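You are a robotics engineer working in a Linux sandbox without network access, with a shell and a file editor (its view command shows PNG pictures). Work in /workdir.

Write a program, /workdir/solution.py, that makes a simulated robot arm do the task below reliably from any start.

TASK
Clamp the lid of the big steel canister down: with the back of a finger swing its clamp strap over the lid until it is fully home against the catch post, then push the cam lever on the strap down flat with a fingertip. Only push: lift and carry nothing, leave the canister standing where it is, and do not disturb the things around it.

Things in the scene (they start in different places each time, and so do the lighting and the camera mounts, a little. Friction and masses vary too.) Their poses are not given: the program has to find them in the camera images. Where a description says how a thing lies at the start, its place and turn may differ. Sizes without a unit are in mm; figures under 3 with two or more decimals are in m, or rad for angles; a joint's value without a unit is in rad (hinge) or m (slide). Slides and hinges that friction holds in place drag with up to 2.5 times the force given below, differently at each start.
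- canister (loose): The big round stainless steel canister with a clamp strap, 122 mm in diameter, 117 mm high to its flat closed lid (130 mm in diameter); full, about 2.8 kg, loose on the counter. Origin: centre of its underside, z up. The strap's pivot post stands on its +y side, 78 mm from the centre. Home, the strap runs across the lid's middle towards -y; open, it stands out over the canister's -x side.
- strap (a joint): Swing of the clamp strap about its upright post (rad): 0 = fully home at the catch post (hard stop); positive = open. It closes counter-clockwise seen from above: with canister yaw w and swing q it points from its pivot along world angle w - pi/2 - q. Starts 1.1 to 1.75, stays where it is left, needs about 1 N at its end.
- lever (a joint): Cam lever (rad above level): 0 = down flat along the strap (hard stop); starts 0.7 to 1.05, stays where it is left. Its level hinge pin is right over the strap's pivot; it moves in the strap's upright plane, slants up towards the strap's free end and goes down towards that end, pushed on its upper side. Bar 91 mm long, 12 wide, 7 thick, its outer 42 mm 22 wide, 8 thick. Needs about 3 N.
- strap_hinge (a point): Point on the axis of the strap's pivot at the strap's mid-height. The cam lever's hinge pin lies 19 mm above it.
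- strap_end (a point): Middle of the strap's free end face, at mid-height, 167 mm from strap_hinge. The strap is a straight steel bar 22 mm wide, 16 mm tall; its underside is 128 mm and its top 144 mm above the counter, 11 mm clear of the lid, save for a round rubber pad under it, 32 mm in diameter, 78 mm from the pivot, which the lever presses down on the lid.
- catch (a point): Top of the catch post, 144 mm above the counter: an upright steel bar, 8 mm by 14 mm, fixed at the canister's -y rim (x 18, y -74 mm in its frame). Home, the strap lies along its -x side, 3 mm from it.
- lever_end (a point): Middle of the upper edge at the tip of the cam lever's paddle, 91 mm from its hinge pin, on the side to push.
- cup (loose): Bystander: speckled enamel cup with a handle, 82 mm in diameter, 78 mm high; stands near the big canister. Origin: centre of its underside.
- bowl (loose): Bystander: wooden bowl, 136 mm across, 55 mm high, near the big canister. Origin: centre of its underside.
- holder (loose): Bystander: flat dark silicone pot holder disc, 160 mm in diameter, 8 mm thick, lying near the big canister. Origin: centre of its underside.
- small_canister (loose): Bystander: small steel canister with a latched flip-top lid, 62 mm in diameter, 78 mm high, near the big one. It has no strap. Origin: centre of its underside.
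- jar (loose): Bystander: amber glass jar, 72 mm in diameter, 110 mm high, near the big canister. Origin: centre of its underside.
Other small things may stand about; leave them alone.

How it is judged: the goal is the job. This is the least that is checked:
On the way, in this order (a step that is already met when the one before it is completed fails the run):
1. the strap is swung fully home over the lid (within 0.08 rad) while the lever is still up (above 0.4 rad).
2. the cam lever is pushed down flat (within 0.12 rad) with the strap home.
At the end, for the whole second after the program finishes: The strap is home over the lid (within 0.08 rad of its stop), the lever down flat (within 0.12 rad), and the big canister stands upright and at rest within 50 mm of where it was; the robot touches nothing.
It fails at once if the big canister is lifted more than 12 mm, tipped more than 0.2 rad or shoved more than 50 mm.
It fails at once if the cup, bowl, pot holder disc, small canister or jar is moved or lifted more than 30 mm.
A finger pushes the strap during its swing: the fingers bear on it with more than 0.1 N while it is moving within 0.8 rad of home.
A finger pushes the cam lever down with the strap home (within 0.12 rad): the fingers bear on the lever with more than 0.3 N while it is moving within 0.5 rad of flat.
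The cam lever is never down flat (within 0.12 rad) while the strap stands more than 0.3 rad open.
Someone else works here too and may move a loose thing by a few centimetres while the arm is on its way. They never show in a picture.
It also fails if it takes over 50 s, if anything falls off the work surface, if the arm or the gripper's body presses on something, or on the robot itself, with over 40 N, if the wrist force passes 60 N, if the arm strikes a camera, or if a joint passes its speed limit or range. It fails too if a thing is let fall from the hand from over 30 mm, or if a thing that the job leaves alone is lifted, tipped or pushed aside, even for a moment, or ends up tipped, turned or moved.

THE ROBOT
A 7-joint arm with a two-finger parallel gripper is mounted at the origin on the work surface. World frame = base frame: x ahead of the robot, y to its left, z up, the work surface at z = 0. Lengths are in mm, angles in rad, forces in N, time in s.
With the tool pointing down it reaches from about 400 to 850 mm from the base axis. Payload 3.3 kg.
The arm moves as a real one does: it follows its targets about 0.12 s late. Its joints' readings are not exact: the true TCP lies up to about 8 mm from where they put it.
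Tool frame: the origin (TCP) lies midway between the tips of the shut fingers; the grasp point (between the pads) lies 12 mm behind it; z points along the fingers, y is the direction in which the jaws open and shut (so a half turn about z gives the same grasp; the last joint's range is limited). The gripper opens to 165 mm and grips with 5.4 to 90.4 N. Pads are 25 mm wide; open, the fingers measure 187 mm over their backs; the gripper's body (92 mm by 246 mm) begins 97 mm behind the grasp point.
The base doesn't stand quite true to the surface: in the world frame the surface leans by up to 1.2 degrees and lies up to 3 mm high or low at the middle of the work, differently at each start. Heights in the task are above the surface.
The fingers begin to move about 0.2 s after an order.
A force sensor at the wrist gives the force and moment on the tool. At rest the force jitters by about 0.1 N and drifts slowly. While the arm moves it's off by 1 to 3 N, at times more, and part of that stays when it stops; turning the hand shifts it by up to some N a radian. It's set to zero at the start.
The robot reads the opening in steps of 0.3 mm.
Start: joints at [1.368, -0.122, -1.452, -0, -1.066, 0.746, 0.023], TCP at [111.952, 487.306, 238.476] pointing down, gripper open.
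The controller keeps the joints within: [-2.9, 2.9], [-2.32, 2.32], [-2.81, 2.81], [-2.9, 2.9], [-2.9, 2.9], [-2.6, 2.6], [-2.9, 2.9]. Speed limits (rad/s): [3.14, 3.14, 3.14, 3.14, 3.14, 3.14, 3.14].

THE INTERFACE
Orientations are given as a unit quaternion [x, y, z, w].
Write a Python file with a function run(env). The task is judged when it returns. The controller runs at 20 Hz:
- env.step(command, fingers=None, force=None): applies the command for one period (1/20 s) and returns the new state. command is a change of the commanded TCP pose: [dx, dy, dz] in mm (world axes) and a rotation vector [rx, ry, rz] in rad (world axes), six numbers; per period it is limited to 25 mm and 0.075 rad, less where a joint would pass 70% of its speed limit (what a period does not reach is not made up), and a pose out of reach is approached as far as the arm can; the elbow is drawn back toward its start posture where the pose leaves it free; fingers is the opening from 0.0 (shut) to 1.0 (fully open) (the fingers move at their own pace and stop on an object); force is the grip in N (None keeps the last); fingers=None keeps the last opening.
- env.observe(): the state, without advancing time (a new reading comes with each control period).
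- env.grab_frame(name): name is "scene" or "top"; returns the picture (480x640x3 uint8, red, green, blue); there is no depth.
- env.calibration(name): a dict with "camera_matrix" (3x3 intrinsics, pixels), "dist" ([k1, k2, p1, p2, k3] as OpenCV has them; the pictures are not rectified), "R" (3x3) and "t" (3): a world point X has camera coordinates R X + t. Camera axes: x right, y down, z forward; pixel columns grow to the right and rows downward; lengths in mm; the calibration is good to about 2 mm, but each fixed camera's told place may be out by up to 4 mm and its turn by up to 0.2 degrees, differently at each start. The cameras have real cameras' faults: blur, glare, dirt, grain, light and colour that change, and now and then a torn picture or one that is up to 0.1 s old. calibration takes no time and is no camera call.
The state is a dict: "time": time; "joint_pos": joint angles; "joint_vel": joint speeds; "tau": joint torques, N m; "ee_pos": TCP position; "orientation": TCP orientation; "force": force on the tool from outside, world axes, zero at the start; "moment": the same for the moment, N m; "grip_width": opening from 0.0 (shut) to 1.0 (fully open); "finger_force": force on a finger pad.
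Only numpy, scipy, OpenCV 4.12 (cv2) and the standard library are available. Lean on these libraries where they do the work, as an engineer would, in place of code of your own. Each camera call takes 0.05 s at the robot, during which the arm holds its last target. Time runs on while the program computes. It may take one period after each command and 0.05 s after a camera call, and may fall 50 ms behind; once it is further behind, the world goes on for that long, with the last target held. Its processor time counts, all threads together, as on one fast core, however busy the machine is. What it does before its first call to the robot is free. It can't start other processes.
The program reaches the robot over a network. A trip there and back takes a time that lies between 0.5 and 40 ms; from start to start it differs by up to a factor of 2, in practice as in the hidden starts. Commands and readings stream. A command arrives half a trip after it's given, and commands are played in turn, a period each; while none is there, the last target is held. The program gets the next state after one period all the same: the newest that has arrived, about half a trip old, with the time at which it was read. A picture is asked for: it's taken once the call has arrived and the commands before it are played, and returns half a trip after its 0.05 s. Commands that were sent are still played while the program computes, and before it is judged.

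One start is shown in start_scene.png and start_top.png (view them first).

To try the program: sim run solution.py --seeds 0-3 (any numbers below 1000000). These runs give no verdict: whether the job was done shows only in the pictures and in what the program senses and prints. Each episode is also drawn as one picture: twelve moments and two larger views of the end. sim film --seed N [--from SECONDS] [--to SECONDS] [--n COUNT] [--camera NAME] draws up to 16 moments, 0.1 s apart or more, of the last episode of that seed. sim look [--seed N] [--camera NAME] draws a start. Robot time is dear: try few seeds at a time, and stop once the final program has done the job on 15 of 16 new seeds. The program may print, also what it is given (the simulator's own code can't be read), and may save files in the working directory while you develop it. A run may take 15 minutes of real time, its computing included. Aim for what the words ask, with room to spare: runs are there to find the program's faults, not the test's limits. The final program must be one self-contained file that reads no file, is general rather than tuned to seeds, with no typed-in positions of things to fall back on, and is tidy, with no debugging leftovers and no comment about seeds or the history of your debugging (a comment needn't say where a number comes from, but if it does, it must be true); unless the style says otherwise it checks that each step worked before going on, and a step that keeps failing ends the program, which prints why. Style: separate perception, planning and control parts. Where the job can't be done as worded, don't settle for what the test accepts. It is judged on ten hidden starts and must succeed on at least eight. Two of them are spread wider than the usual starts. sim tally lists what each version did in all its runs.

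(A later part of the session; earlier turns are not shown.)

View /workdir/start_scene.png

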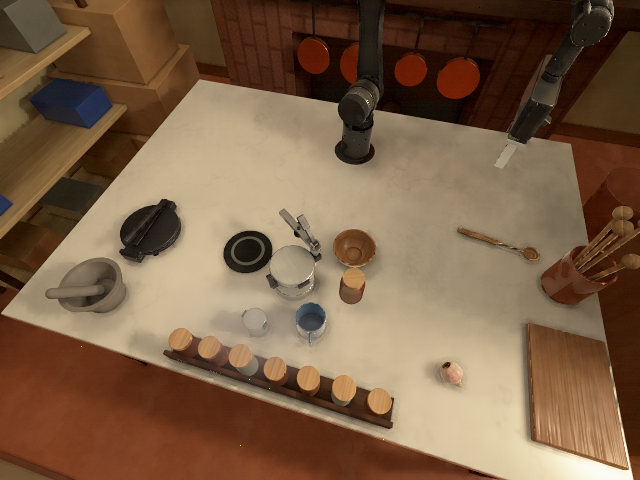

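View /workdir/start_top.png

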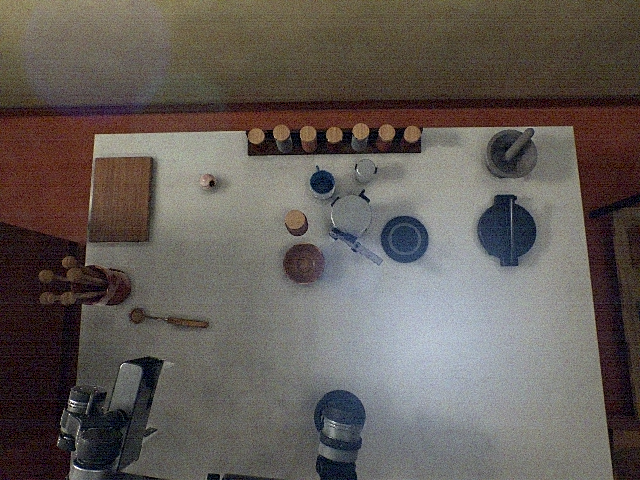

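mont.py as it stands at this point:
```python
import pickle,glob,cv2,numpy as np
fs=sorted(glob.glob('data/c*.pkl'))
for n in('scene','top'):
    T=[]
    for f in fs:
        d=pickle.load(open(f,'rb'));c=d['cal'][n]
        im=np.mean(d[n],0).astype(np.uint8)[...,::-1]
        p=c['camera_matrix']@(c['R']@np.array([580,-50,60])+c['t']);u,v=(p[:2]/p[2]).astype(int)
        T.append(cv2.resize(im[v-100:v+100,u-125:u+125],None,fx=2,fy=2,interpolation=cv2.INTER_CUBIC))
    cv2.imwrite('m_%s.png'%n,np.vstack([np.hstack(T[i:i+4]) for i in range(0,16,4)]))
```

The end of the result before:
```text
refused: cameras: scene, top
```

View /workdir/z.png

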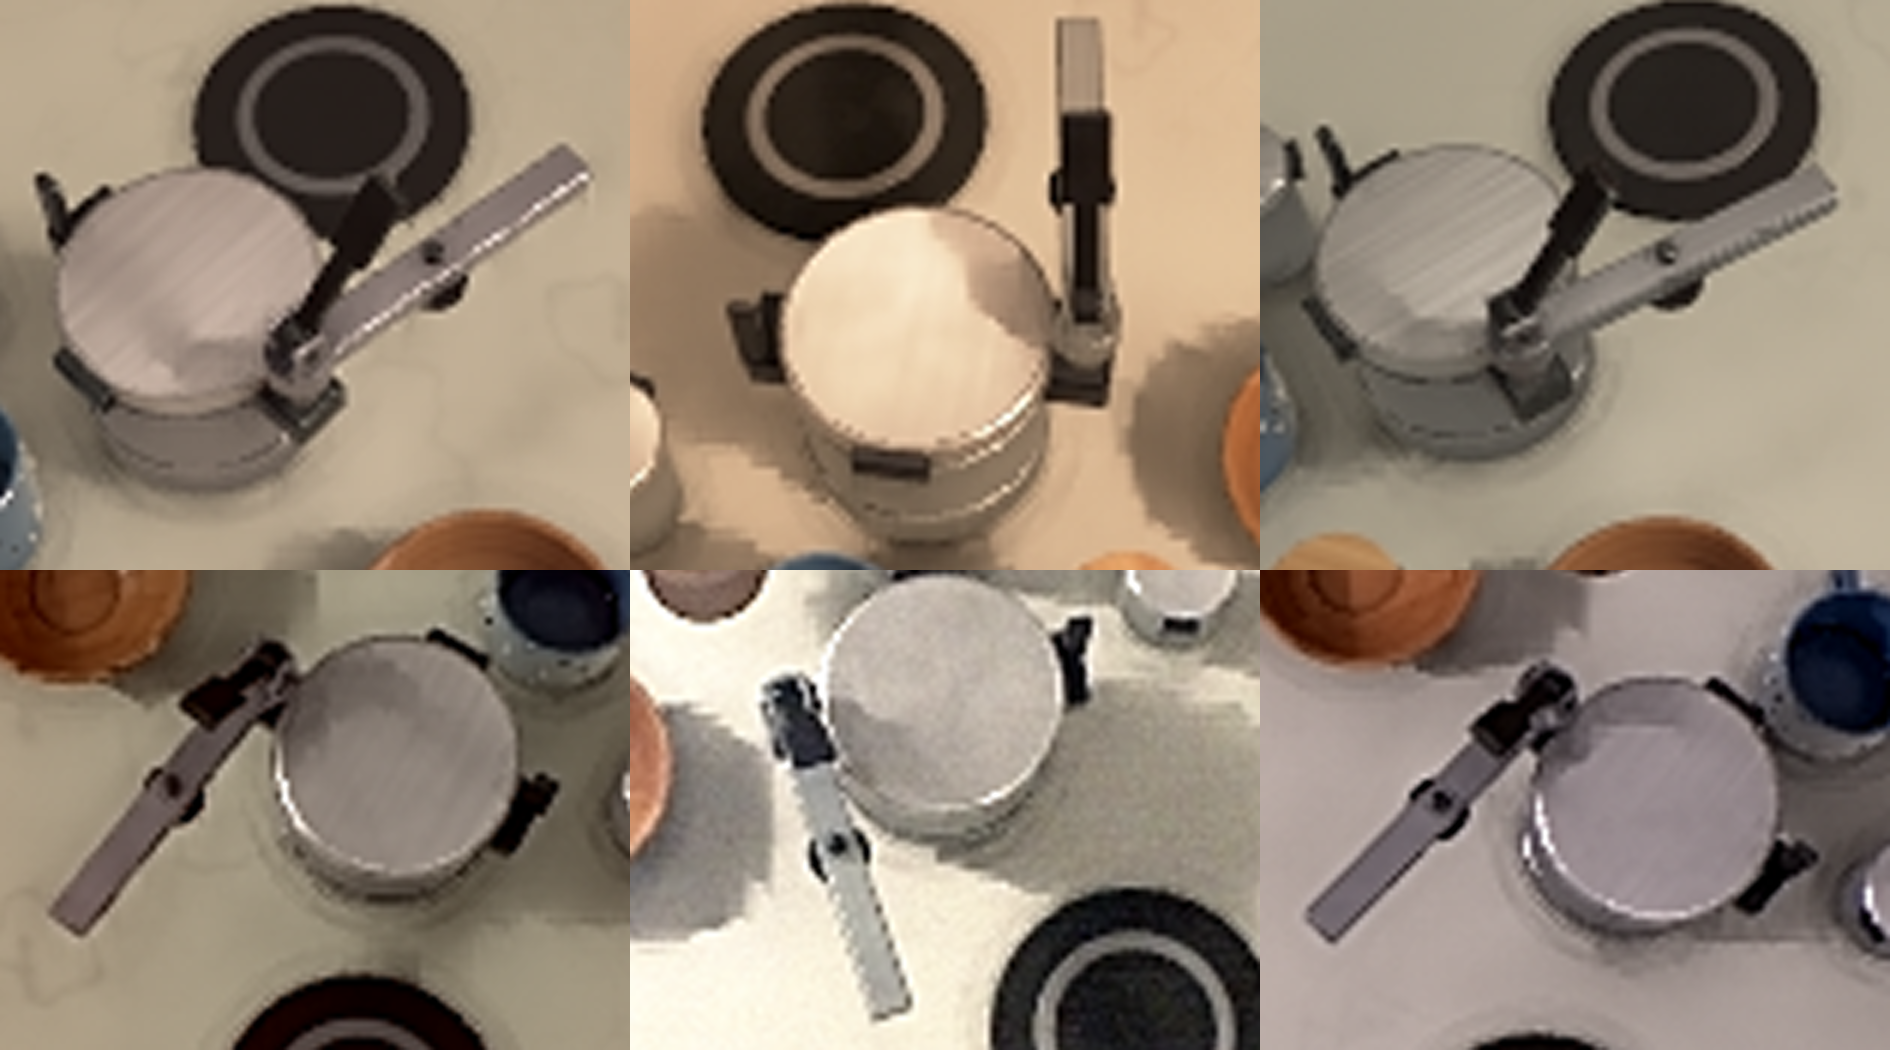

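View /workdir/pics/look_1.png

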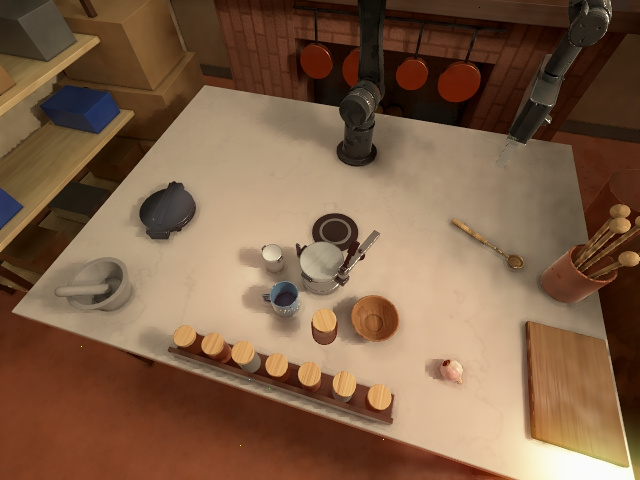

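```bash
cd /workdir; cat > p_head.py <<'E'
"""Clamp the big canister's lid: swing the strap home, then press the cam lever flat.

Perception fits an edge model of the canister to the two fixed cameras, planning turns
that fit into hand poses, and control follows them while watching the wrist force.
Lengths are in mm, angles in rad, forces in N, times in s.
"""
from collections import namedtuple

import cv2
import numpy as np
from scipy.optimize import minimize
from scipy.spatial.transform import Rotation

# The canister, in its own frame.
LID_RADIUS, LID_Z = 65.0, 117.0
PIVOT_OFFSET = 78.0
STRAP_LENGTH, STRAP_HALF_WIDTH, STRAP_BOTTOM, STRAP_TOP = 167.0, 11.0, 128.0, 144.0
LEVER_PIN_Z, LEVER_LENGTH, LEVER_HALF_THICKNESS = 155.0, 91.0, 4.0
BAR_HALF_WIDTH, PADDLE_START, PADDLE_HALF_WIDTH = 6.0, 49.0, 11.0
CATCH_X, CATCH_Y, CATCH_HALF_X, CATCH_HALF_Y = 18.0, -74.0, 4.0, 7.0

# Place of the canister's underside, its yaw, and the strap's and lever's joint values.
Canister = namedtuple("Canister", "x y z yaw swing lever")


class StepFailed(Exception):
    """A step did not work; the message says why."""


E
cat > p_perc.py <<'E'
# ---------------------------------------------------------------- perception

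SEARCH_X, SEARCH_Y, SEARCH_STEP = (300.0, 950.0), (-500.0, 500.0), 2.5
EDGE_CONTRAST = 0.05        # log-brightness slope per pixel that counts as half an edge


def segment(start, end, count):
    """Rows of (point, unit tangent) spread along a straight edge."""
    start, end = np.array(start, float), np.array(end, float)
    points = start + np.outer((np.arange(count) + 0.5) / count, end - start)
    tangent = (end - start) / np.linalg.norm(end - start)
    return np.hstack([points, np.tile(tangent, (count, 1))])


def lid_edges():
    angle = np.linspace(0, 2 * np.pi, 48, endpoint=False)
    c, s, one = np.cos(angle), np.sin(angle), np.ones_like(angle)
    return np.column_stack([LID_RADIUS * c, LID_RADIUS * s, LID_Z * one, -s, c, 0 * one])


def catch_edges():
    corners = [(CATCH_X + i * CATCH_HALF_X, CATCH_Y + j * CATCH_HALF_Y)
               for i, j in ((-1, -1), (1, -1), (1, 1), (-1, 1))]
    posts = [segment((*a, LID_Z), (*a, STRAP_TOP), 3) for a in corners]
    top = [segment((*a, STRAP_TOP), (*b, STRAP_TOP), 2)
           for a, b in zip(corners, corners[1:] + corners[:1])]
    return np.vstack(posts + top)


def strap_edges():
    """In the strap's frame: origin on the pivot axis, x towards the free end."""
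    w, end = STRAP_HALF_WIDTH, STRAP_LENGTH
    sides = [segment((25, y, STRAP_TOP), (end, y, STRAP_TOP), 18) for y in (-w, w)]
    lower = [segment((95, y, STRAP_BOTTOM), (end, y, STRAP_BOTTOM), 4) for y in (-w, w)]
    return np.vstack(sides + lower + [segment((end, -w, STRAP_TOP), (end, w, STRAP_TOP), 8)])


def lever_edges():
    """In the lever's frame: origin on the hinge pin, x towards the tip."""
    b, p, z = BAR_HALF_WIDTH, PADDLE_HALF_WIDTH, LEVER_HALF_THICKNESS
    bar = [segment((18, y, z), (PADDLE_START, y, z), 4) for y in (-b, b)]
    paddle = [segment((PADDLE_START, y, z), (LEVER_LENGTH, y, z), 7) for y in (-p, p)]
    tip = segment((LEVER_LENGTH, -p, z), (LEVER_LENGTH, p, z), 6)
    return np.vstack(bar + paddle + [tip])


EDGES = {"lid": lid_edges(), "catch": catch_edges(),
         "strap": strap_edges(), "lever": lever_edges()}


def posed_edges(part, states):
    """World points and tangents, each (states, samples, 3), of a part's edges."""
    x, y, z, yaw, swing, lever = np.atleast_2d(states).T
    origin = np.column_stack([x, y, z])
    heading, pitch = yaw, 0 * yaw
    if part in ("strap", "lever"):
        origin = origin + PIVOT_OFFSET * np.column_stack([-np.sin(yaw), np.cos(yaw), 0 * yaw])
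        heading = yaw - np.pi / 2 - swing
    if part == "lever":
        origin, pitch = origin + [0, 0, LEVER_PIN_Z], -lever
    axes = Rotation.from_euler("ZY", np.column_stack([heading, pitch])).as_matrix()
    axes = axes.transpose(0, 2, 1)
    return EDGES[part][:, :3] @ axes + origin[:, None], EDGES[part][:, 3:] @ axes


def edge_field(image, blur):
    """Per pixel, the doubled angle of the edge normal as a vector whose length saturates at 1."""
    level = np.log(image + 12.0)
    gx = cv2.Scharr(level, cv2.CV_32F, 1, 0, scale=1 / 32)
    gy = cv2.Scharr(level, cv2.CV_32F, 0, 1, scale=1 / 32)
    mean = np.full((1, 3), 1 / 3, np.float32)
    xx, yy, xy = (cv2.transform(product, mean) for product in (gx * gx, gy * gy, gx * gy))
    slope = np.sqrt(xx + yy) + 1e-6
    gain = 1 / (slope * (slope + EDGE_CONTRAST))
    return cv2.GaussianBlur(cv2.merge([(xx - yy) * gain, 2 * xy * gain]), (0, 0), blur)


class Camera:
    """A fixed camera: its geometry and its undistorted, de-noised pictures."""

    def __init__(self, env, name):
        self.env, self.name = env, name
        calibration = env.calibration(name)
        matrix, rotation, shift, dist = (np.asarray(calibration[key], float)
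                                         for key in ("camera_matrix", "R", "t", "dist"))
        self.projection = matrix @ np.column_stack([rotation, shift])
        self.maps = cv2.initUndistortRectifyMap(matrix, dist, None, matrix, (640, 480), cv2.CV_32FC1)

    def project(self, points):
        image = points @ self.projection[:, :3].T + self.projection[:, 3]
        return image[..., :2] / image[..., 2:]

    def picture(self, frames):
        total = sum(self.env.grab_frame(self.name).astype(np.float32) for _ in range(frames))
        return cv2.remap(total / frames, *self.maps, cv2.INTER_LINEAR)


class View:
    """One camera's picture, scored against the canister's edge model."""

    def __init__(self, camera, frames):
        self.camera = camera
        self.image = camera.picture(frames)
        self.fine = edge_field(self.image, 0.6)
        self.coarse = cv2.GaussianBlur(self.fine, (0, 0), 1.0)

    def lid_votes(self):
        """How well a lid-sized ring fits at each cell of the search area (rows y, columns x)."""
        grid = np.array([[SEARCH_STEP, 0, SEARCH_X[0]], [0, SEARCH_STEP, SEARCH_Y[0]],
                         [0, 0, LID_Z], [0, 0, 1]])
        size = [int(np.ptp(span) / SEARCH_STEP) for span in (SEARCH_X, SEARCH_Y)]
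        plan = cv2.warpPerspective(self.image, self.camera.projection @ grid, size,
                                   flags=cv2.INTER_LINEAR | cv2.WARP_INVERSE_MAP)
        field = edge_field(plan, 1.0)
        v, u = np.mgrid[-30:31, -30:31]
        ring = np.exp(-0.5 * (np.hypot(u, v) - LID_RADIUS / SEARCH_STEP) ** 2)
        ring, normal = ring / ring.sum(), 2 * np.arctan2(v, u)
        return (cv2.filter2D(field[..., 0], -1, ring * np.cos(normal))
                + cv2.filter2D(field[..., 1], -1, ring * np.sin(normal)))

    def support(self, points, tangents, coarse):
        """Agreement, -1 to 1, of the picture with each model edge sample."""
        pixel = self.camera.project(points)
        along = self.camera.project(points + tangents) - pixel
        field = cv2.remap(self.coarse if coarse else self.fine,
                          pixel.astype(np.float32), None, cv2.INTER_LINEAR)
        du, dv = along[..., 0], along[..., 1]
        return ((dv * dv - du * du) * field[..., 0] - 2 * du * dv * field[..., 1]) / (
            du * du + dv * dv + 0.005)


def score(views, states, parts=tuple(EDGES), coarse=False):
    """Mean edge support of each state over the given parts and views."""
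    points, tangents = (np.concatenate(block, axis=1)
                        for block in zip(*(posed_edges(part, states) for part in parts)))
    return np.mean([view.support(points, tangents, coarse).mean(axis=1) for view in views], axis=0)


def best_on_grid(views, state, parts, **values):
    """The state with the named fields set to their best-scoring combination of values."""
    grid = np.meshgrid(*values.values())
    states = np.tile(np.array(state, float), (grid[0].size, 1))
    for name, column in zip(values, grid):
        states[:, Canister._fields.index(name)] = column.ravel()
    return Canister(*states[np.argmax(score(views, states, parts, coarse=True))])


def refine(views, state, free):
    """Climb to the nearest best fit, changing only the named fields."""
    unit = np.array(Canister(2.0, 2.0, 2.0, 0.03, 0.03, 0.05))
    basis = np.diag(unit)[[Canister._fields.index(name) for name in free]]
    basis[:, 4] += basis[:, 3]      # a change of yaw leaves the strap's heading alone
    probes = 0.15 * np.vstack([np.zeros(len(free)), np.eye(len(free)), -np.eye(len(free))])

    def cost(step, start, coarse):
        value = -100 * score(views, start + (step + probes) @ basis, coarse=coarse)
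        return value[0], (value[1:1 + len(free)] - value[1 + len(free):]) / 0.3

    state = np.array(state)
    for coarse in (True, False):
        result = minimize(cost, np.zeros(len(free)), args=(state, coarse), jac=True,
                          method="L-BFGS-B", bounds=[(-5, 5)] * len(free),
                          options={"maxfun": 25, "ftol": 1e-4})
        state = state + result.x @ basis
    return Canister(*state)


def lid_candidates(views, count):
    """The places where the views together best show a lid-sized ring."""
    votes = sum(view.lid_votes() for view in views)
    rows, columns = np.nonzero(votes == cv2.dilate(votes, np.ones((7, 7))))
    order = np.argsort(-votes[rows, columns])[:count]
    return np.column_stack([SEARCH_X[0] + SEARCH_STEP * columns[order],
                            SEARCH_Y[0] + SEARCH_STEP * rows[order]])


def detect(views):
    """The best fit anywhere in the search area."""
    fits = []
    for x, y in lid_candidates(views, 4):
        state = best_on_grid(views, (x, y, 0, 0, 0, 0), ("strap", "catch"),
                             yaw=np.arange(-np.pi, np.pi, 0.07), swing=np.arange(0.9, 2.0, 0.05))
        fits.append(best_on_grid(views, state, ("lever",), lever=np.arange(0.5, 1.25, 0.04)))
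    best = fits[np.argmax(score(views, fits, coarse=True))]
    return refine(views, best, Canister._fields)


E
cat > t_perc.py <<'E'
import pickle,glob,time,sys
exec(open('p_head.py').read()+open('p_perc.py').read())
cv2.setNumThreads(1)
class Env:
    def __init__(s,d): s.d=d;s.i={'scene':0,'top':0}
    def calibration(s,n): return s.d['cal'][n]
    def grab_frame(s,n): s.i[n]+=1; return s.d[n][s.i[n]%len(s.d[n])]
def draw(v,st,k=5):
    c=v.camera.project(np.array([st.x-40,st.y+20,130.])).astype(int)
    o=c-50
    im=np.clip(v.image[o[1]:o[1]+100,o[0]:o[0]+100,::-1],0,255).astype(np.uint8)
    im=cv2.resize(im,None,fx=k,fy=k,interpolation=cv2.INTER_CUBIC)
    for p,col in zip(EDGES,[(0,255,0),(255,0,255),(0,0,255),(0,255,255)]):
        for q in v.camera.project(posed_edges(p,st)[0][0]): cv2.circle(im,tuple(np.round((q-o+.5)*k-.5).astype(int).tolist()),1,col,-1)
    return im
if __name__=='__main__':
  T=[];R=[]
  for f in sorted(glob.glob('data/c*.pkl')):
    e=Env(pickle.load(open(f,'rb')));t=time.process_time()
    V=[View(Camera(e,n),4) for n in('scene','top')]
    st=detect(V);t=time.process_time()-t
    m=refine(V[:1],st,('x','y','yaw','swing','lever'))
    print(np.round(st,2),'%.2f'%t,[round(float(score(V,st,(p,))[0]),2) for p in EDGES],np.round(np.subtract(m,st),2))
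    T.append([draw(v,st) for v in V]);R.append(st)
  pickle.dump([tuple(r) for r in R],open('fits.pkl','wb'))
  for j,n in enumerate(('scene','top')): cv2.imwrite('m_%s.png'%n,np.vstack([np.hstack([t[j] for t in T[i:i+4]]) for i in range(0,16,4)]))
E
sed -i '1i import numpy; numpy.set_printoptions(suppress=True,linewidth=200)' t_perc.py; OMP_NUM_THREADS=1 python3 t_perc.py
```

View /workdir/m_scene.png

View /workdir/m_top.png

```text
[651.5   62.57  -9.99   0.68   1.53   0.89] 0.27 [0.42, 0.19, 0.4, 0.37] [-0.19 -1.34  0.    0.03  0.03  0.05]
[ 619.34 -115.07    7.97   -0.63    1.17    0.9 ] 0.23 [0.41, 0.28, 0.49, 0.46] [-1.12  0.08  0.   -0.    0.    0.06]
[598.21  27.94   0.95  -0.43   1.51   0.96] 0.27 [0.4, 0.17, 0.47, 0.49] [-0.71  0.56  0.    0.03  0.03  0.08]
[618.22 -62.23  -1.71  -0.51   1.7    0.88] 0.21 [0.51, 0.2, 0.48, 0.54] [ 0.9   1.    0.    0.01 -0.    0.02]
[606.7  -36.97  -8.93  -0.02   1.51   0.96] 0.26 [0.45, 0.23, 0.48, 0.51] [0.31 0.08 0.   0.05 0.05 0.02]
[569.41  12.8   -5.13  -0.26   1.42   0.82] 0.30 [0.53, 0.13, 0.45, 0.55] [ 1.38 -0.99  0.    0.03  0.   -0.01]
[582.3  -72.42  -6.29  -0.16   1.37   0.98] 0.34 [0.44, 0.19, 0.35, 0.53] [-1.46  0.45  0.    0.04  0.03  0.1 ]
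[475.96 203.05   0.61  -0.39   1.1    0.71] 0.38 [0.51, 0.22, 0.4, 0.59] [ 0.37  1.09  0.    0.02  0.04 -0.15]
[627.1  240.13  -9.7    0.11   1.18   0.8 ] 0.30 [0.41, 0.29, 0.41, 0.65] [ 1.22 -0.02  0.    0.02  0.02  0.01]
[646.78  -1.92   0.55   0.12   1.38   0.94] 0.29 [0.44, 0.21, 0.39, 0.48] [ 0.77  1.4   0.    0.03  0.03 -0.  ]
[ 583.61 -186.1    -6.87   -0.65    1.66    0.91] 0.33 [0.43, 0.27, 0.53, 0.54] [0.72 2.45 0.   0.02 0.   0.06]
[539.82  92.2   -7.49  -0.74   1.61   0.72] 0.31 [0.49, 0.15, 0.45, 0.47] [ 0.29 -1.06  0.   -0.01 -0.01  0.02]
[545.52 106.68 -10.25  -0.26   1.15   0.96] 0.34 [0.45, 0.19, 0.4, 0.51] [ 0.17 -0.72  0.    0.    0.02 -0.01]
[584.19  21.86  -0.18  -0.1    1.56   0.88] 0.26 [0.52, 0.17, 0.4, 0.57] [ 0.07 -0.29  0.    0.04  0.04  0.07]
[612.65 -62.1   -4.38   0.61   1.75   0.91] 0.24 [0.51, 0.28, 0.45, 0.56] [-0.63 -0.66  0.   -0.01 -0.01 -0.03]
[525.08 -19.99  -6.17  -0.9    1.13   0.73] 0.24 [0.43, 0.21, 0.4, 0.47] [-0.95 -1.35  0.    0.02  0.02  0.17]
```

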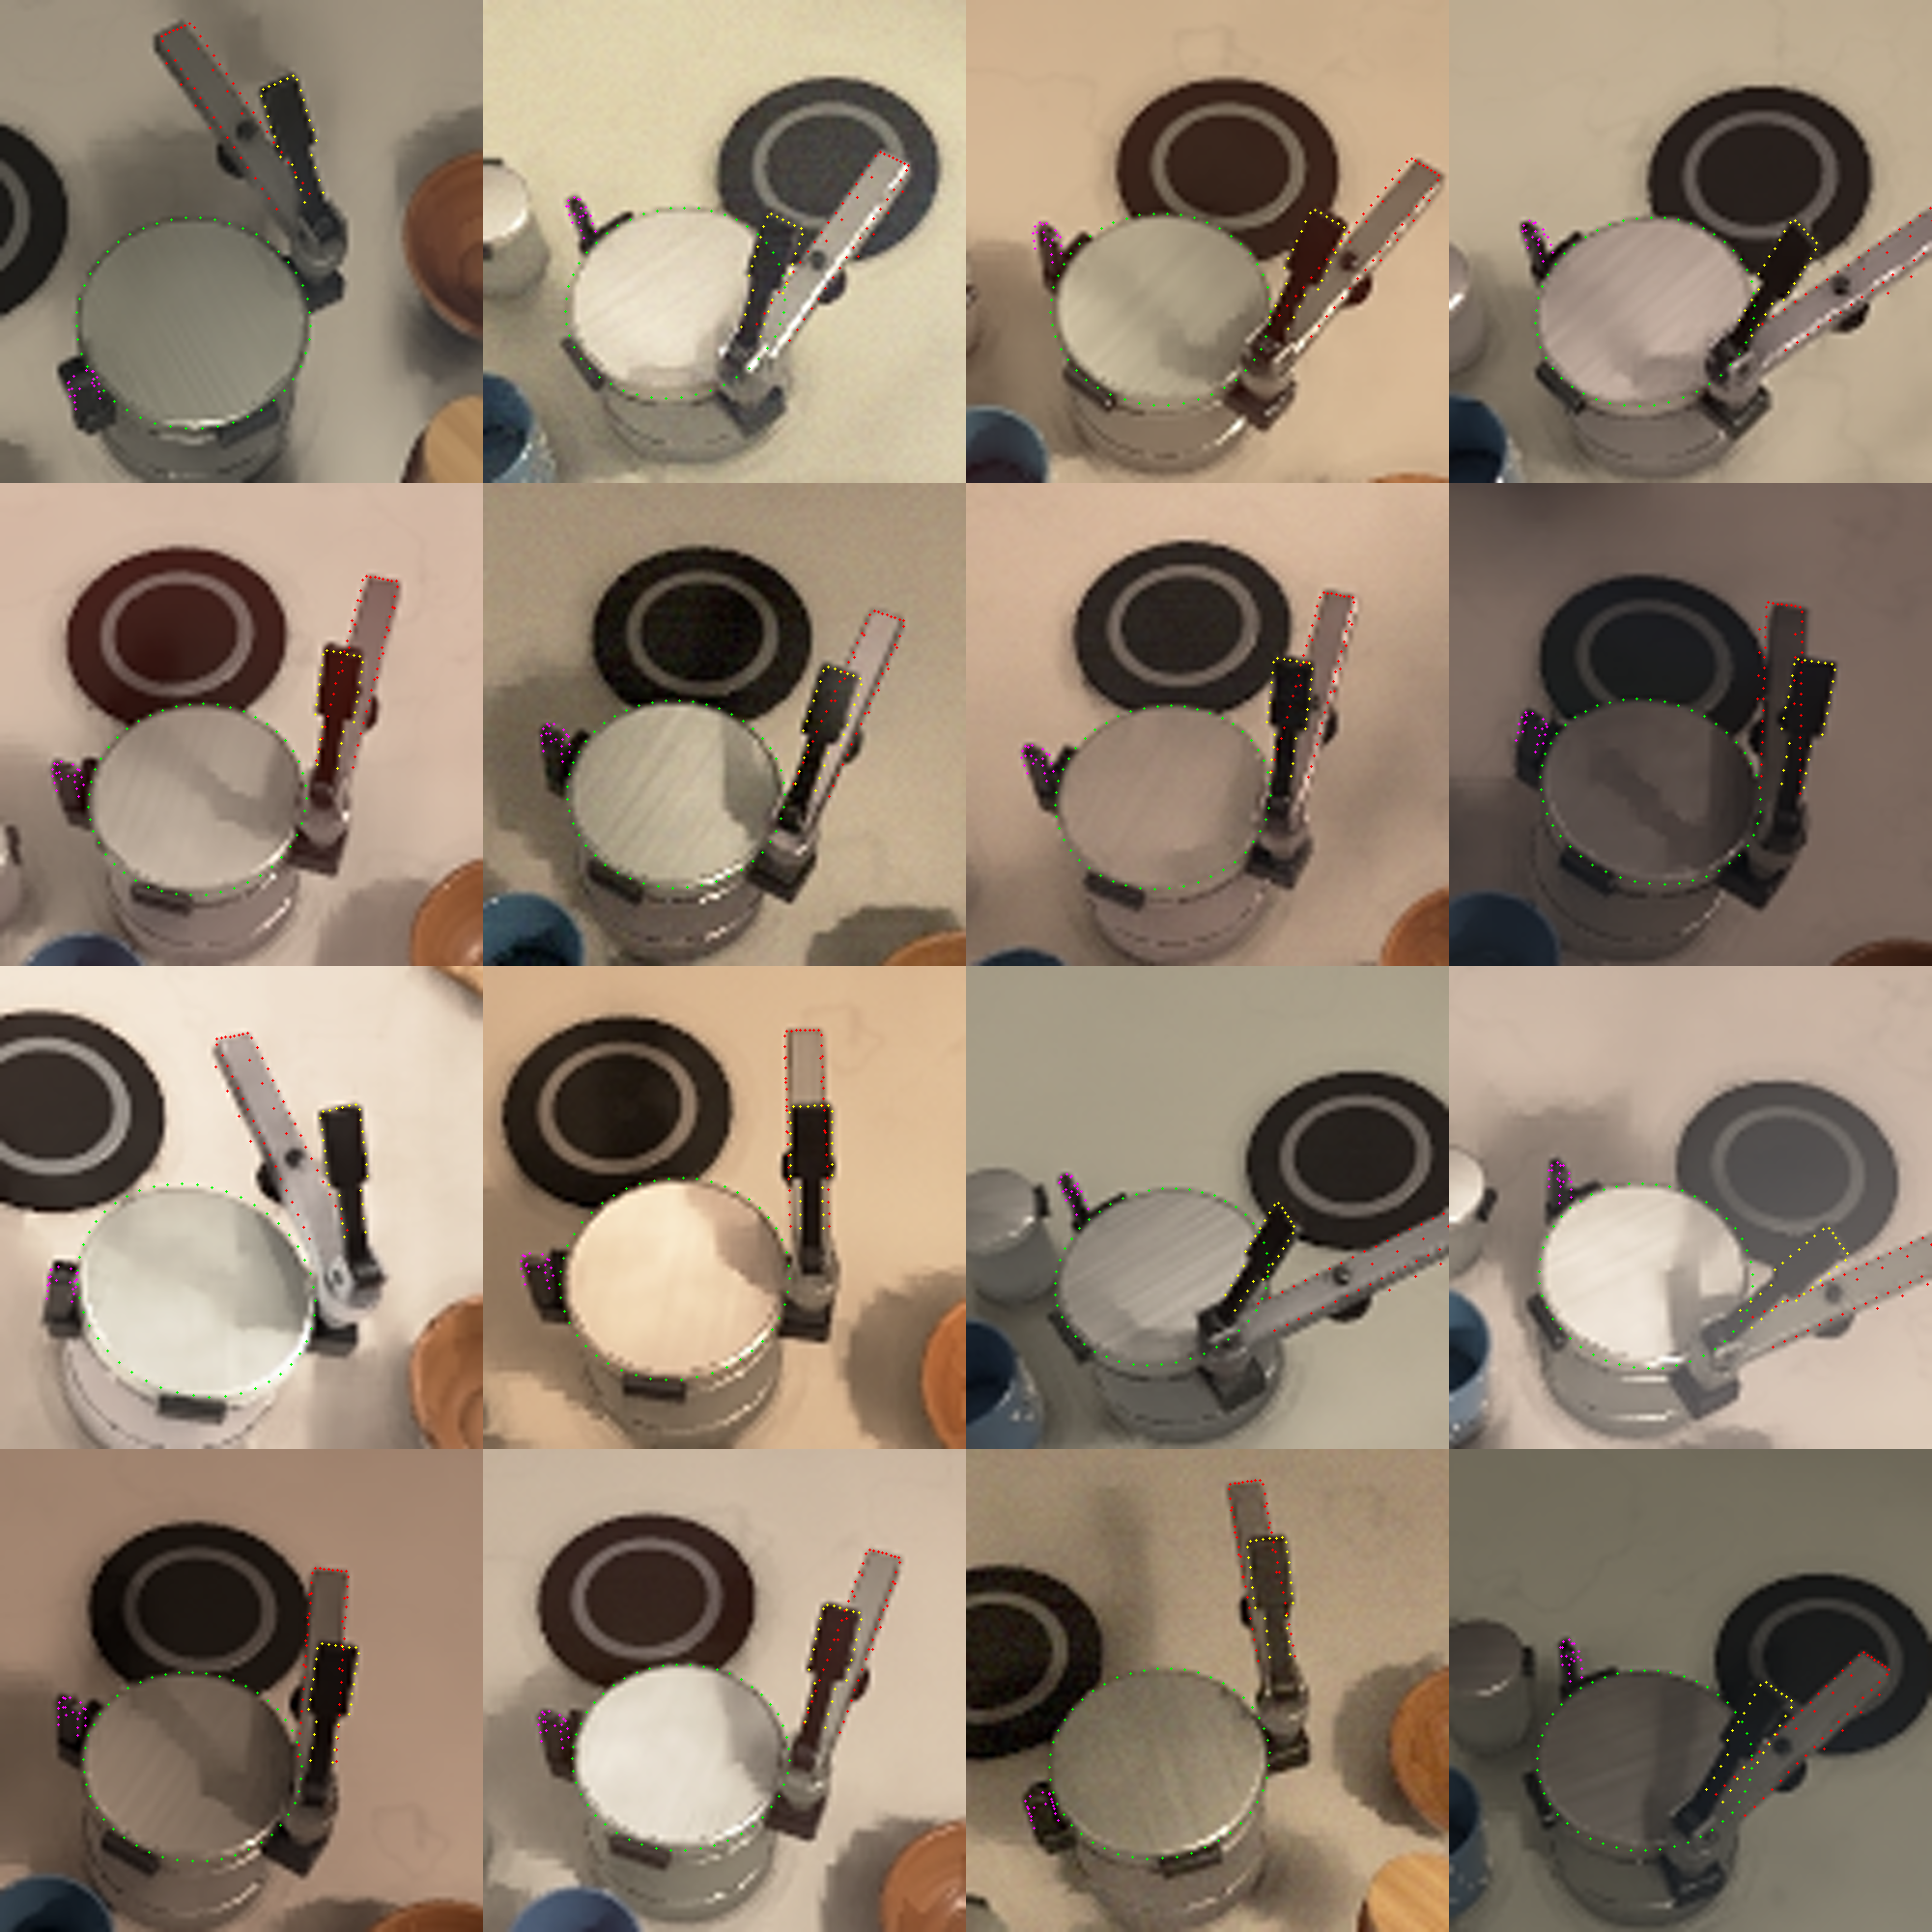

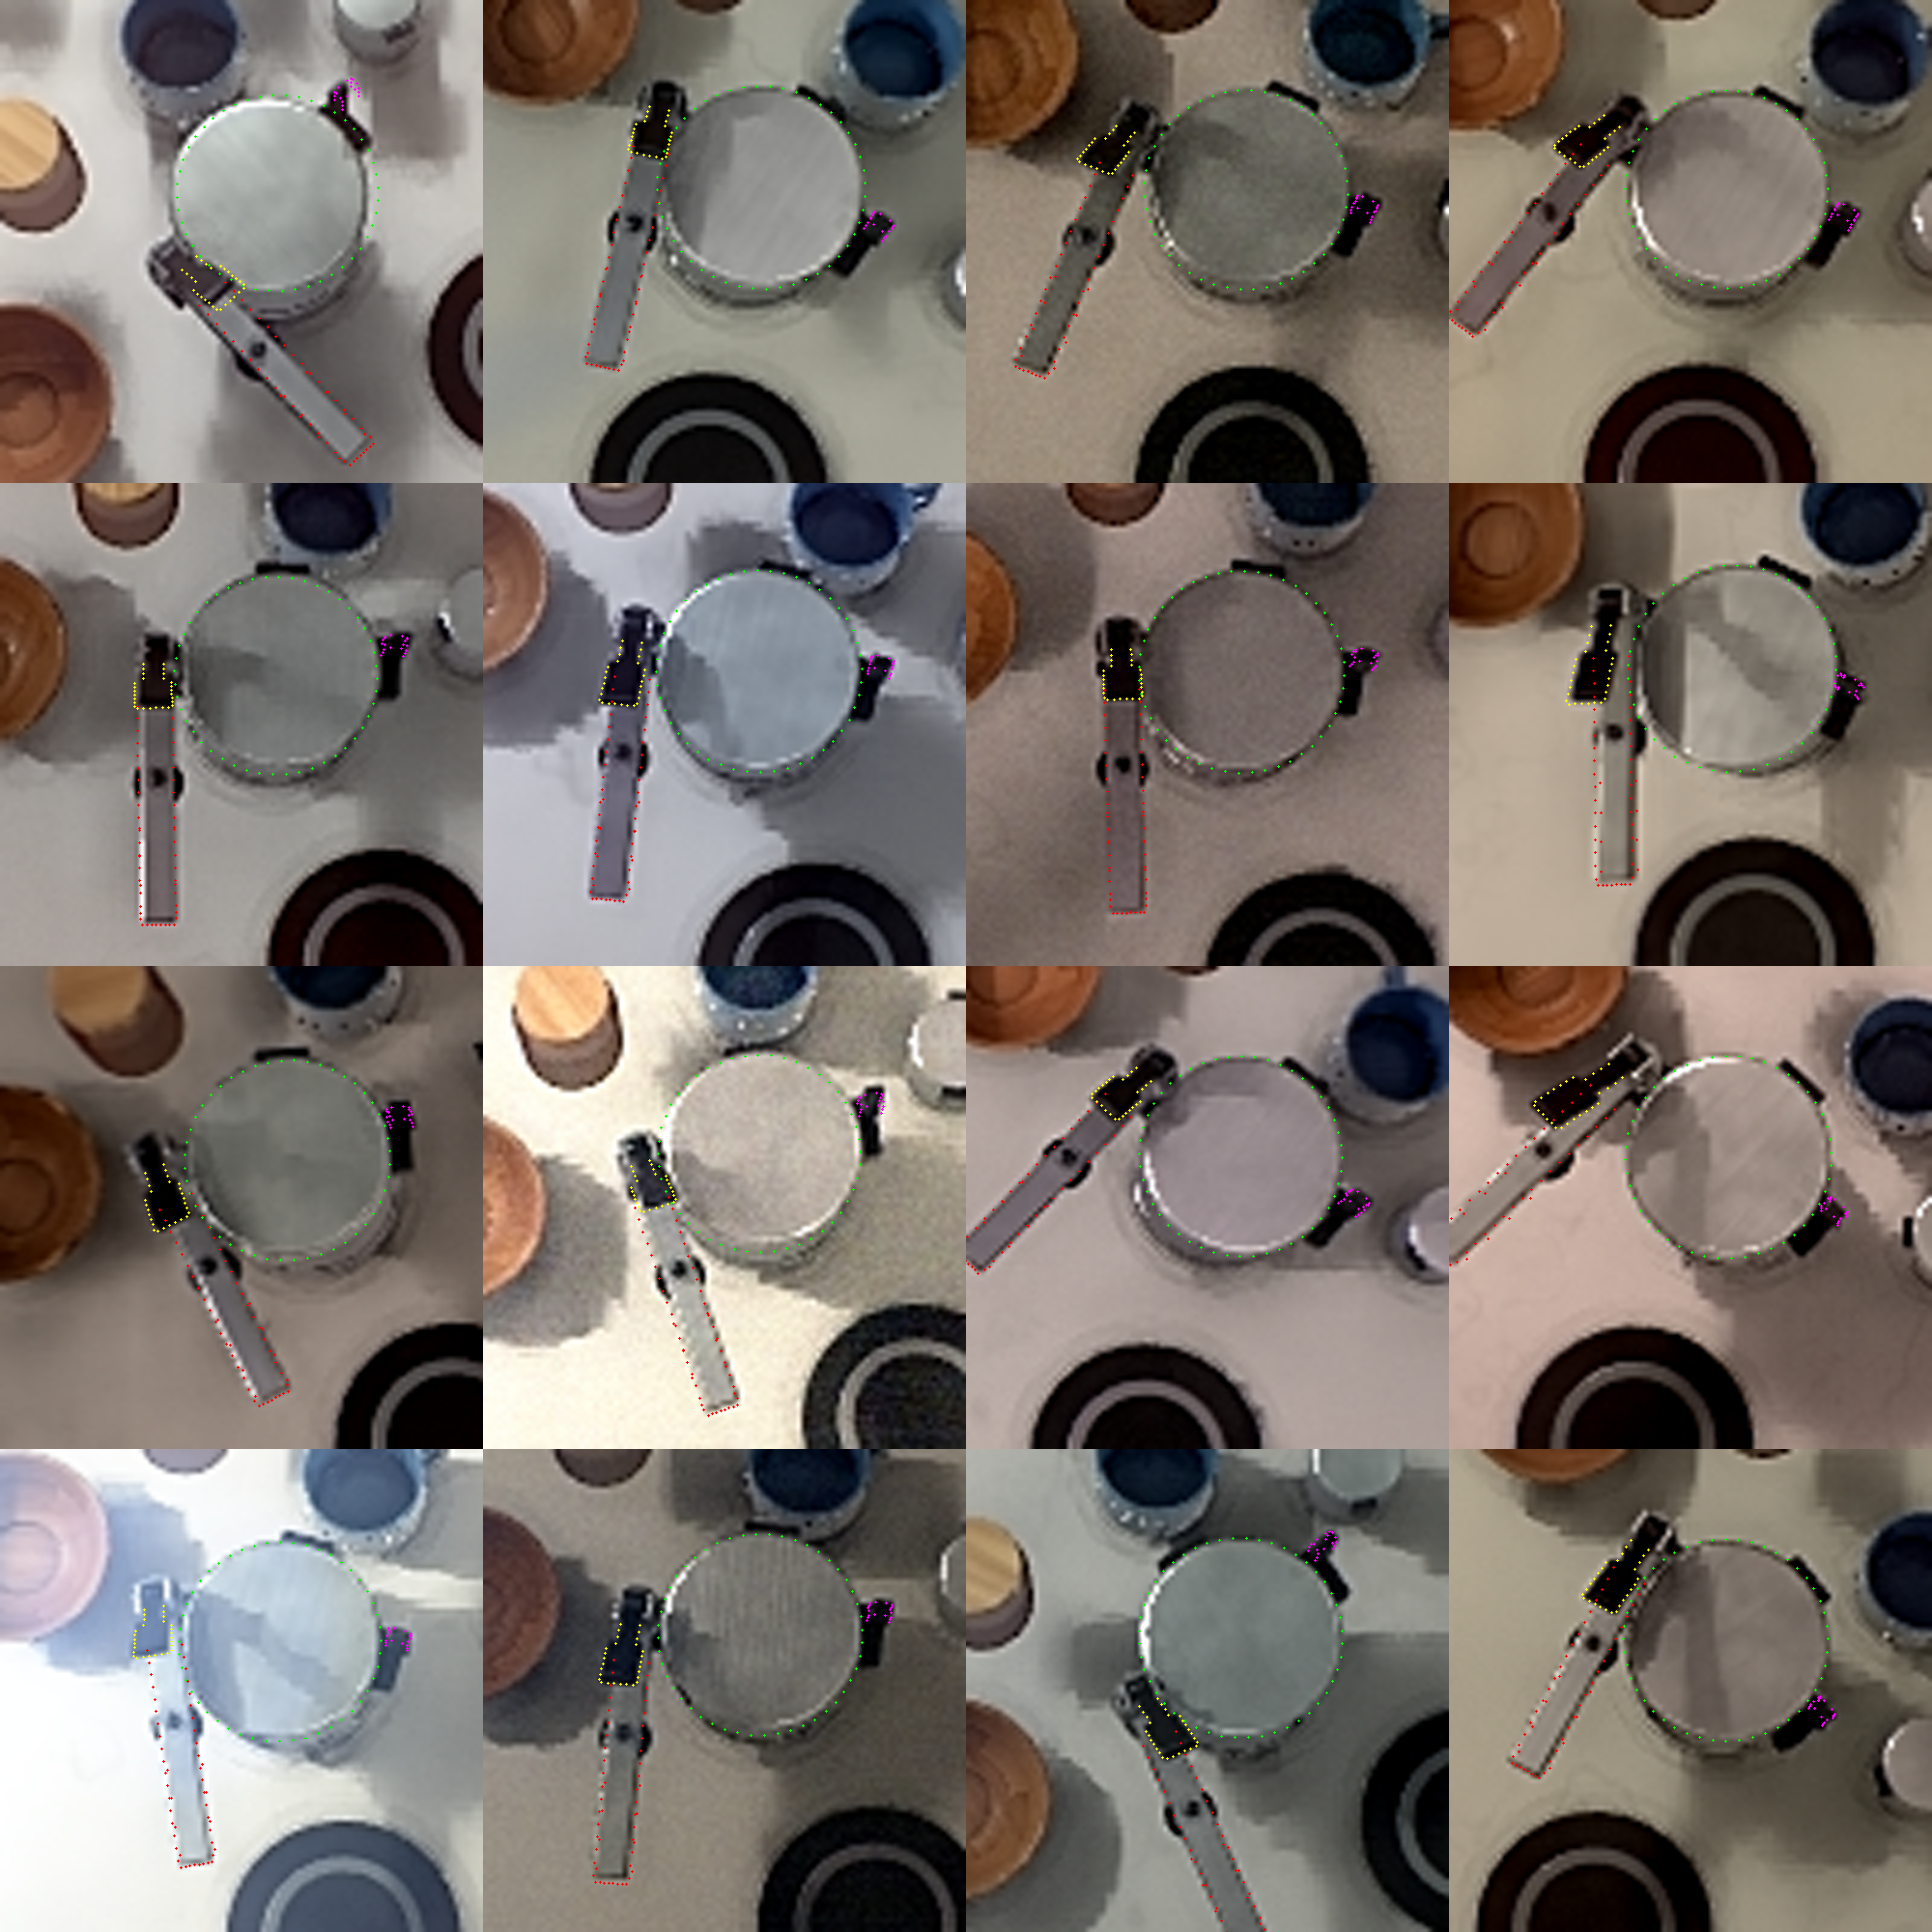

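```bash
cd /workdir; python3 - <<'E'
s=open('p_perc.py').read()
s=s.replace('''    def project(self, points):''','''    def shift(self, offset):
        """Correct the calibration: show each world point where point + offset was shown."""
        self.projection[:, 3] += self.projection[:, :3] @ offset

    def project(self, points):''')
i=s.index('def lid_candidates')
s=s[:i]+'''def lid_candidates(views, count, near=None):
    """The places where the views together best show a lid-sized ring."""
    votes = sum(view.lid_votes() for view in views)
    rows, columns = np.nonzero(votes == cv2.dilate(votes, np.ones((7, 7))))
    places = np.column_stack([SEARCH_X[0] + SEARCH_STEP * columns, SEARCH_Y[0] + SEARCH_STEP * rows])
    places = places[np.argsort(-votes[rows, columns])]
    if near is not None:
        places = places[np.linalg.norm(places - near, axis=1) < MAX_SHIFT]
    return places[:count]


def fit_clamp(views, state, yaws, swings):
    """Given the lid's place, search for the yaw and both joints, then refine everything."""
    state = best_on_grid(views, state, ("strap", "catch"), yaw=yaws, swing=swings)
    state = best_on_grid(views, state, ("lever",), lever=np.arange(0, 1.2, 0.04))
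    return refine(views, state, Canister._fields)


class Perception:
    """Finds the canister with both cameras and then follows it with the scene camera."""

    def __init__(self, env):
        self.scene, self.top = Camera(env, "scene"), Camera(env, "top")

    def find(self):
        for _ in range(LOOK_TRIES):
            views = [View(self.scene, 3), View(self.top, 5)]
            fits = [fit_clamp(views, Canister(x, y, 0, 0), np.arange(-np.pi, np.pi, 0.07),
                              np.arange(0.9, 2.0, 0.05)) for x, y in lid_candidates(views, 4)]
            scores = score(views, fits)
            if scores.max() > MIN_SUPPORT:
                return self.reconcile(views, fits[np.argmax(scores)])
        raise StepFailed("the canister was not found in the pictures")

    @staticmethod
    def reconcile(views, state):
        """Bring the two cameras into agreement, trusting the overhead one more for x and y."""
        places = np.array([refine([view], state, ("x", "y"))[:2] for view in views])
        agreed = np.average(places, axis=0, weights=(1, 2))
        for view, place in zip(views, places):
            view.camera.shift(np.append(place - agreed, 0))
        return refine(views, state._replace(x=agreed[0], y=agreed[1]), Canister._fields)

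    def follow(self, last):
        """Measure the canister afresh, allowing for its having been moved since `last`."""
        for _ in range(LOOK_TRIES):
            views = [View(self.scene, 3)]
            fits = [refine(views, last, Canister._fields)]
            fits += [fit_clamp(views, last._replace(x=x, y=y), last.yaw + np.arange(-0.6, 0.61, 0.05),
                               np.arange(0, 2.0, 0.05)) for x, y in lid_candidates(views, 2, last[:2])]
            scores = score(views, fits)
            if scores.max() > MIN_SUPPORT:
                return fits[np.argmax(scores)]
        raise StepFailed("lost sight of the canister")


'''
s=s.replace("x, y, z, yaw, swing, lever = np","x, y, yaw, swing, lever = np").replace("np.column_stack([x, y, z])","np.column_stack([x, y, 0 * x])")
s=s.replace("Canister(2.0, 2.0, 2.0, 0.03","Canister(2.0, 2.0, 0.03").replace("basis[:, 4] += basis[:, 3]","basis[:, 3] += basis[:, 2]").replace("Canister(x, y, 0, 0)","Canister(x, y, 0, 0, 0)")
s=s.replace('''as half an edge
''','''as half an edge
MIN_SUPPORT = 0.27          # least mean edge support of a believable fit
MAX_SHIFT = 90.0            # how far the canister may have been moved between two looks
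LOOK_TRIES = 3
''')
open('p_perc.py','w').write(s)
s=open('p_head.py').read()
s=s.replace('"x y z yaw','"x y yaw').replace("# Place of the canister's underside, its","# The canister's place on the counter, its")
open('p_head.py','w').write(s)
E
cat > p_plan.py <<'E'
# ---------------------------------------------------------------- planning
# A hand pose is (x, y, z, heading): the shut fingers point down, and heading is the world
# angle of the pads' width. Heights are above the counter. The heading always runs along
# the strap, so the back of a finger faces the strap's side.

FINGER_HALF_WIDTH, FINGER_THICKNESS = 12.5, 11.0
TRAVEL_Z = 275.0            # clears the raised lever
PUSH_Z = 126.0              # beside the strap, above the lid and every bystander
PUSH_RADIUS = 145.0
PUSH_GAP = 24.0             # room between finger and strap on the way down
PROBE_RADIUS = 100.0        # the lid is touched on the strap's home line, this far from the pivot
PRESS_RADII = (76.0, 82.0)  # the fingertip's hold on the lever when flat and when at 1 rad
PRESS_GAP = 0.25


def strap_pose(canister, swing, along, across, z):
    """Hand pose over a point of the strap's frame; `across` is positive towards the catch."""
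    heading = canister.yaw - np.pi / 2 - swing
    c, s = np.cos(heading), np.sin(heading)
    return np.array([canister.x - PIVOT_OFFSET * np.sin(canister.yaw) + along * c - across * s,
                     canister.y + PIVOT_OFFSET * np.cos(canister.yaw) + along * s + across * c,
                     z, heading])


def at_height(pose, z):
    return np.array([pose[0], pose[1], z, pose[3]])


def probe_pose(canister, z):
    return strap_pose(canister, 0.0, PROBE_RADIUS, 0.0, z)


def push_pose(canister, swing):
    """The back of the finger lies against the strap standing at `swing`."""
    return strap_pose(canister, swing, PUSH_RADIUS, -STRAP_HALF_WIDTH - FINGER_THICKNESS, PUSH_Z)


def push_path(canister, start, end):
    return np.array([push_pose(canister, swing) for swing in np.linspace(start, end, 40)])


def push_start(canister):
    return canister.swing + PUSH_GAP / PUSH_RADIUS


def press_pose(canister, lever):
    """The fingertip's outer edge lies on the paddle standing at `lever`.

    The hold creeps towards the hinge on the way down, so that the fingertip's friction
    presses the canister on to the counter instead of tipping it.
    """
    radius = np.interp(lever, (0.0, 1.0), PRESS_RADII)
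    c, s = np.cos(lever), np.sin(lever)
    along = radius * c - LEVER_HALF_THICKNESS * s - FINGER_HALF_WIDTH
    return strap_pose(canister, 0.0, along, 0.0, LEVER_PIN_Z + radius * s + LEVER_HALF_THICKNESS * c)


def press_path(canister, start, end):
    return np.array([press_pose(canister, lever) for lever in np.linspace(start, end, 30)])


def look_pose(canister):
    """Back from the canister towards the base, out of the scene camera's line of sight."""
    pose = probe_pose(canister, TRAVEL_Z)
    reach = np.hypot(*pose[:2])
    pose[:2] *= max(reach - 130.0, 400.0) / reach
    return pose


E
cat > p_ctl.py <<'E'
# ---------------------------------------------------------------- control

PERIOD = 0.05
TURN_ARM = 220.0            # mm of path that one radian of hand turn counts for
ACCELERATION = 700.0
TRAVEL_SPEED, NEAR_SPEED, PUSH_SPEED, PRESS_SPEED, TOUCH_SPEED = 280.0, 130.0, 80.0, 45.0, 12.0
COLLISION_FORCE = 12.0


def wrap(angle):
    return (angle + np.pi) % (2 * np.pi) - np.pi


class Arm:
    """Streams hand poses to the robot and watches the wrist force."""

    def __init__(self, env):
        self.env = env
        self.state = env.observe()
        self.counter_z = 0.0    # the counter's height as the arm reads it
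        self.twist = 0.0        # the tool's x axis lies this far round from a pose's heading

    def choose_twist(self, heading):
        """Of the equivalent hand turns, take the one that centres the wrist at this heading."""
        self.twist = np.pi * np.round((self.tool_angle() - heading) / np.pi)

    def tool_angle(self):
        """World angle of the tool's x axis, unwrapped about the direction to the base."""
        x_axis = Rotation.from_quat(self.state["orientation"]).apply([1, 0, 0])
        inward = np.arctan2(self.state["ee_pos"][1], self.state["ee_pos"][0]) - np.pi
        return inward + wrap(np.arctan2(x_axis[1], x_axis[0]) - inward)

    def pose(self):
        x, y, z = self.state["ee_pos"]
        return np.array([x, y, z - self.counter_z, self.tool_angle() - self.twist])

    def force(self):
        return np.array(self.state["force"])

    def step(self, change=(0, 0, 0, 0), tilt=(0, 0)):
        self.state = self.env.step([*change[:3], *tilt, change[3]], fingers=0.0, force=40.0)

    def hold(self, periods):
        """Stand still; returns the mean force of the later half of the time."""
        forces = []
        for _ in range(periods):
            self.step()
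            forces.append(self.force())
        return np.mean(forces[periods // 2:], axis=0)

    def follow(self, waypoints, speed, stop):
        """Move from the present pose through the waypoints; True if stop() cut it short."""
        path = np.vstack([self.pose(), waypoints])
        lengths = np.linalg.norm(np.diff(path, axis=0) * [1, 1, 1, TURN_ARM], axis=1)
        distance = np.append(0, np.cumsum(lengths))
        done, rate, previous = 0.0, 0.0, path[0]
        while done < distance[-1]:
            braking = np.sqrt(2 * ACCELERATION * (distance[-1] - done)) * 0.85
            rate = min(speed, rate + ACCELERATION * PERIOD, max(braking, 10.0))
            done += rate * PERIOD
            target = np.array([np.interp(done, distance, column) for column in path.T])
            self.step(target - previous)
            previous = target
            if stop():
                return True
        return False

    def move(self, waypoints, speed, limit=COLLISION_FORCE):
        """Follow the waypoints and settle; True if the way was free."""
        rest = self.force()
        blocked = self.follow(waypoints, speed, lambda: np.linalg.norm(self.force() - rest) > limit)
        self.hold(4)
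        return not blocked

    def touch(self, waypoints, direction, rise):
        """Creep along the waypoints until the force against `direction` rises."""
        history = []

        def resisted():
            history.append(-self.force() @ direction)
            return len(history) > 3 and history[-1] - np.median(history[-12:-2]) > rise

        return self.pose() if self.follow(waypoints, TOUCH_SPEED, resisted) else None


DOWN = np.array([0.0, 0.0, -1.0])


def run(env):
    eyes, arm = Perception(env), Arm(env)
    arm.step()
    can = eyes.find(); note('find', can)
    arm.choose_twist(can.yaw - np.pi / 2 - can.swing / 2 + 1.3)
    print(arm.move([look_pose(can)], TRAVEL_SPEED, 30)); note('look', look_pose(can), arm.pose())
    can = eyes.follow(can); note('follow', can)
    print(arm.move([probe_pose(can, TRAVEL_Z), probe_pose(can, LID_Z + 18)], TRAVEL_SPEED)); note('probe')
    p = arm.touch([probe_pose(can, LID_Z - 18)], DOWN, 2.0); note('touch', p)
    arm.counter_z += p[2] - LID_Z
    s = push_start(can)
    print(arm.move([probe_pose(can, 175), *[at_height(p, 175) for p in push_path(can, 0, s)]], TRAVEL_SPEED)); note('above')
    can = eyes.follow(can); note('follow', can)
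    s = push_start(can)
    print(arm.move([at_height(push_pose(can, s), 175), push_pose(can, s)], NEAR_SPEED)); note('beside', push_pose(can, s), arm.pose())
    print(arm.move(push_path(can, s, 0.13), PUSH_SPEED)); note('pushed', push_pose(can, .13), arm.pose())
    d = np.array([np.cos(can.yaw), np.sin(can.yaw), 0])
    p = arm.touch(push_path(can, 0.12, -0.13), d, 2.5); note('home', p, None if p is None else (p - push_pose(can, 0))[:3] @ d)
    arm.hold(4)
    b = arm.pose(); b[:3] -= 10 * d
    print(arm.move([b, at_height(b, TRAVEL_Z), look_pose(can)], TRAVEL_SPEED))
    can = eyes.follow(can._replace(swing=0)); note('follow', can)
    a = can.lever + PRESS_GAP
    print(arm.move([at_height(press_pose(can, a), TRAVEL_Z), press_pose(can, a)], TRAVEL_SPEED)); note('at lever')
    print(arm.move(press_path(can, a, 0.12), PRESS_SPEED, 20)); note('pressed')
    p = arm.touch([press_pose(can, 0), at_height(press_pose(can, 0), 150)], DOWN, 5); note('flat', p)
    arm.hold(4)
    print(arm.move([at_height(arm.pose(), TRAVEL_Z), look_pose(can)], TRAVEL_SPEED, 50))
    can = eyes.follow(can._replace(lever=0)); note('follow', can)
E
cat > p_log.py <<'E'

import pickle, time
np.set_printoptions(suppress=True, precision=2, linewidth=200)
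LOG = {'steps': [], 'frames': [], 'notes': []}
def note(name, *a):
    t = LOG['env'].observe()['time']
    print('%.2f' % t, name, *[None if x is None else np.array(x) for x in a]); LOG['notes'].append((t, name))
class Spy:
    def __init__(s, e): s.e = e
    def calibration(s, n): return s.e.calibration(n)
    def observe(s): return s.e.observe()
    def step(s, c, **k):
        r = s.e.step(c, **k); LOG['steps'].append((np.array(c), r)); return r
    def grab_frame(s, n):
        f = s.e.grab_frame(n); LOG['frames'].append((s.e.observe()['time'], n, f)); return f
_run = run
def run(env):
    LOG['env'] = env; LOG['cal'] = {n: env.calibration(n) for n in ('scene', 'top')}
    try: _run(Spy(env))
    finally:
        del LOG['env']
        name = 'data/r%d.pkl' % time.time_ns(); print(name)
        pickle.dump(LOG, open(name, 'wb'))
E
cat p_head.py p_perc.py p_plan.py p_ctl.py p_log.py > dev.py; sim run dev.py --seeds 2 --film; ls pics
```

```text
seed 2: ran (31.19 s, 0.53 s of it while the program computed)
  peaks (forces smoothed over 0.04 s; joint_speed as a share of its limit): {'wrist_N': 12.03, 'joint_speed': 0.44}
  printed:
    0.69 find [598.64  27.08  -0.42   1.53   0.97]
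    True
    3.39 look [459.73   5.43 275.    -1.99] [458.85   4.53 276.16  -1.99]
    3.63 follow [598.07  27.65  -0.4    1.54   1.04]
    True
    5.18 probe
    6.48 touch [589.85   7.75 120.82  -1.97]
    True
    9.08 above
    9.31 follow [597.4   27.7   -0.39   1.55   1.05]
    True
    10.06 beside [514.17 193.15 126.    -3.68] [514.26 194.98 125.1   -3.68]
    True
    15.61 pushed [535.79 -14.88 126.    -2.09] [533.3  -14.83 125.01  -2.1 ]
    21.51 home None None
    True
    23.50 follow [604.35  27.86  -0.2    0.01   0.89]
    True
    24.90 at lever
    True
    27.00 pressed
    27.95 flat [607.28  42.02 159.44  -1.77]
    True
    29.89 follow [604.44  26.99  -0.18   0.01  -0.03]
    data/r1799215540891008815.pkl
seed 2 drawn, picture: /workdir/pics/film_17_2.png
1 run
film_17_2.png
look_1.png
```

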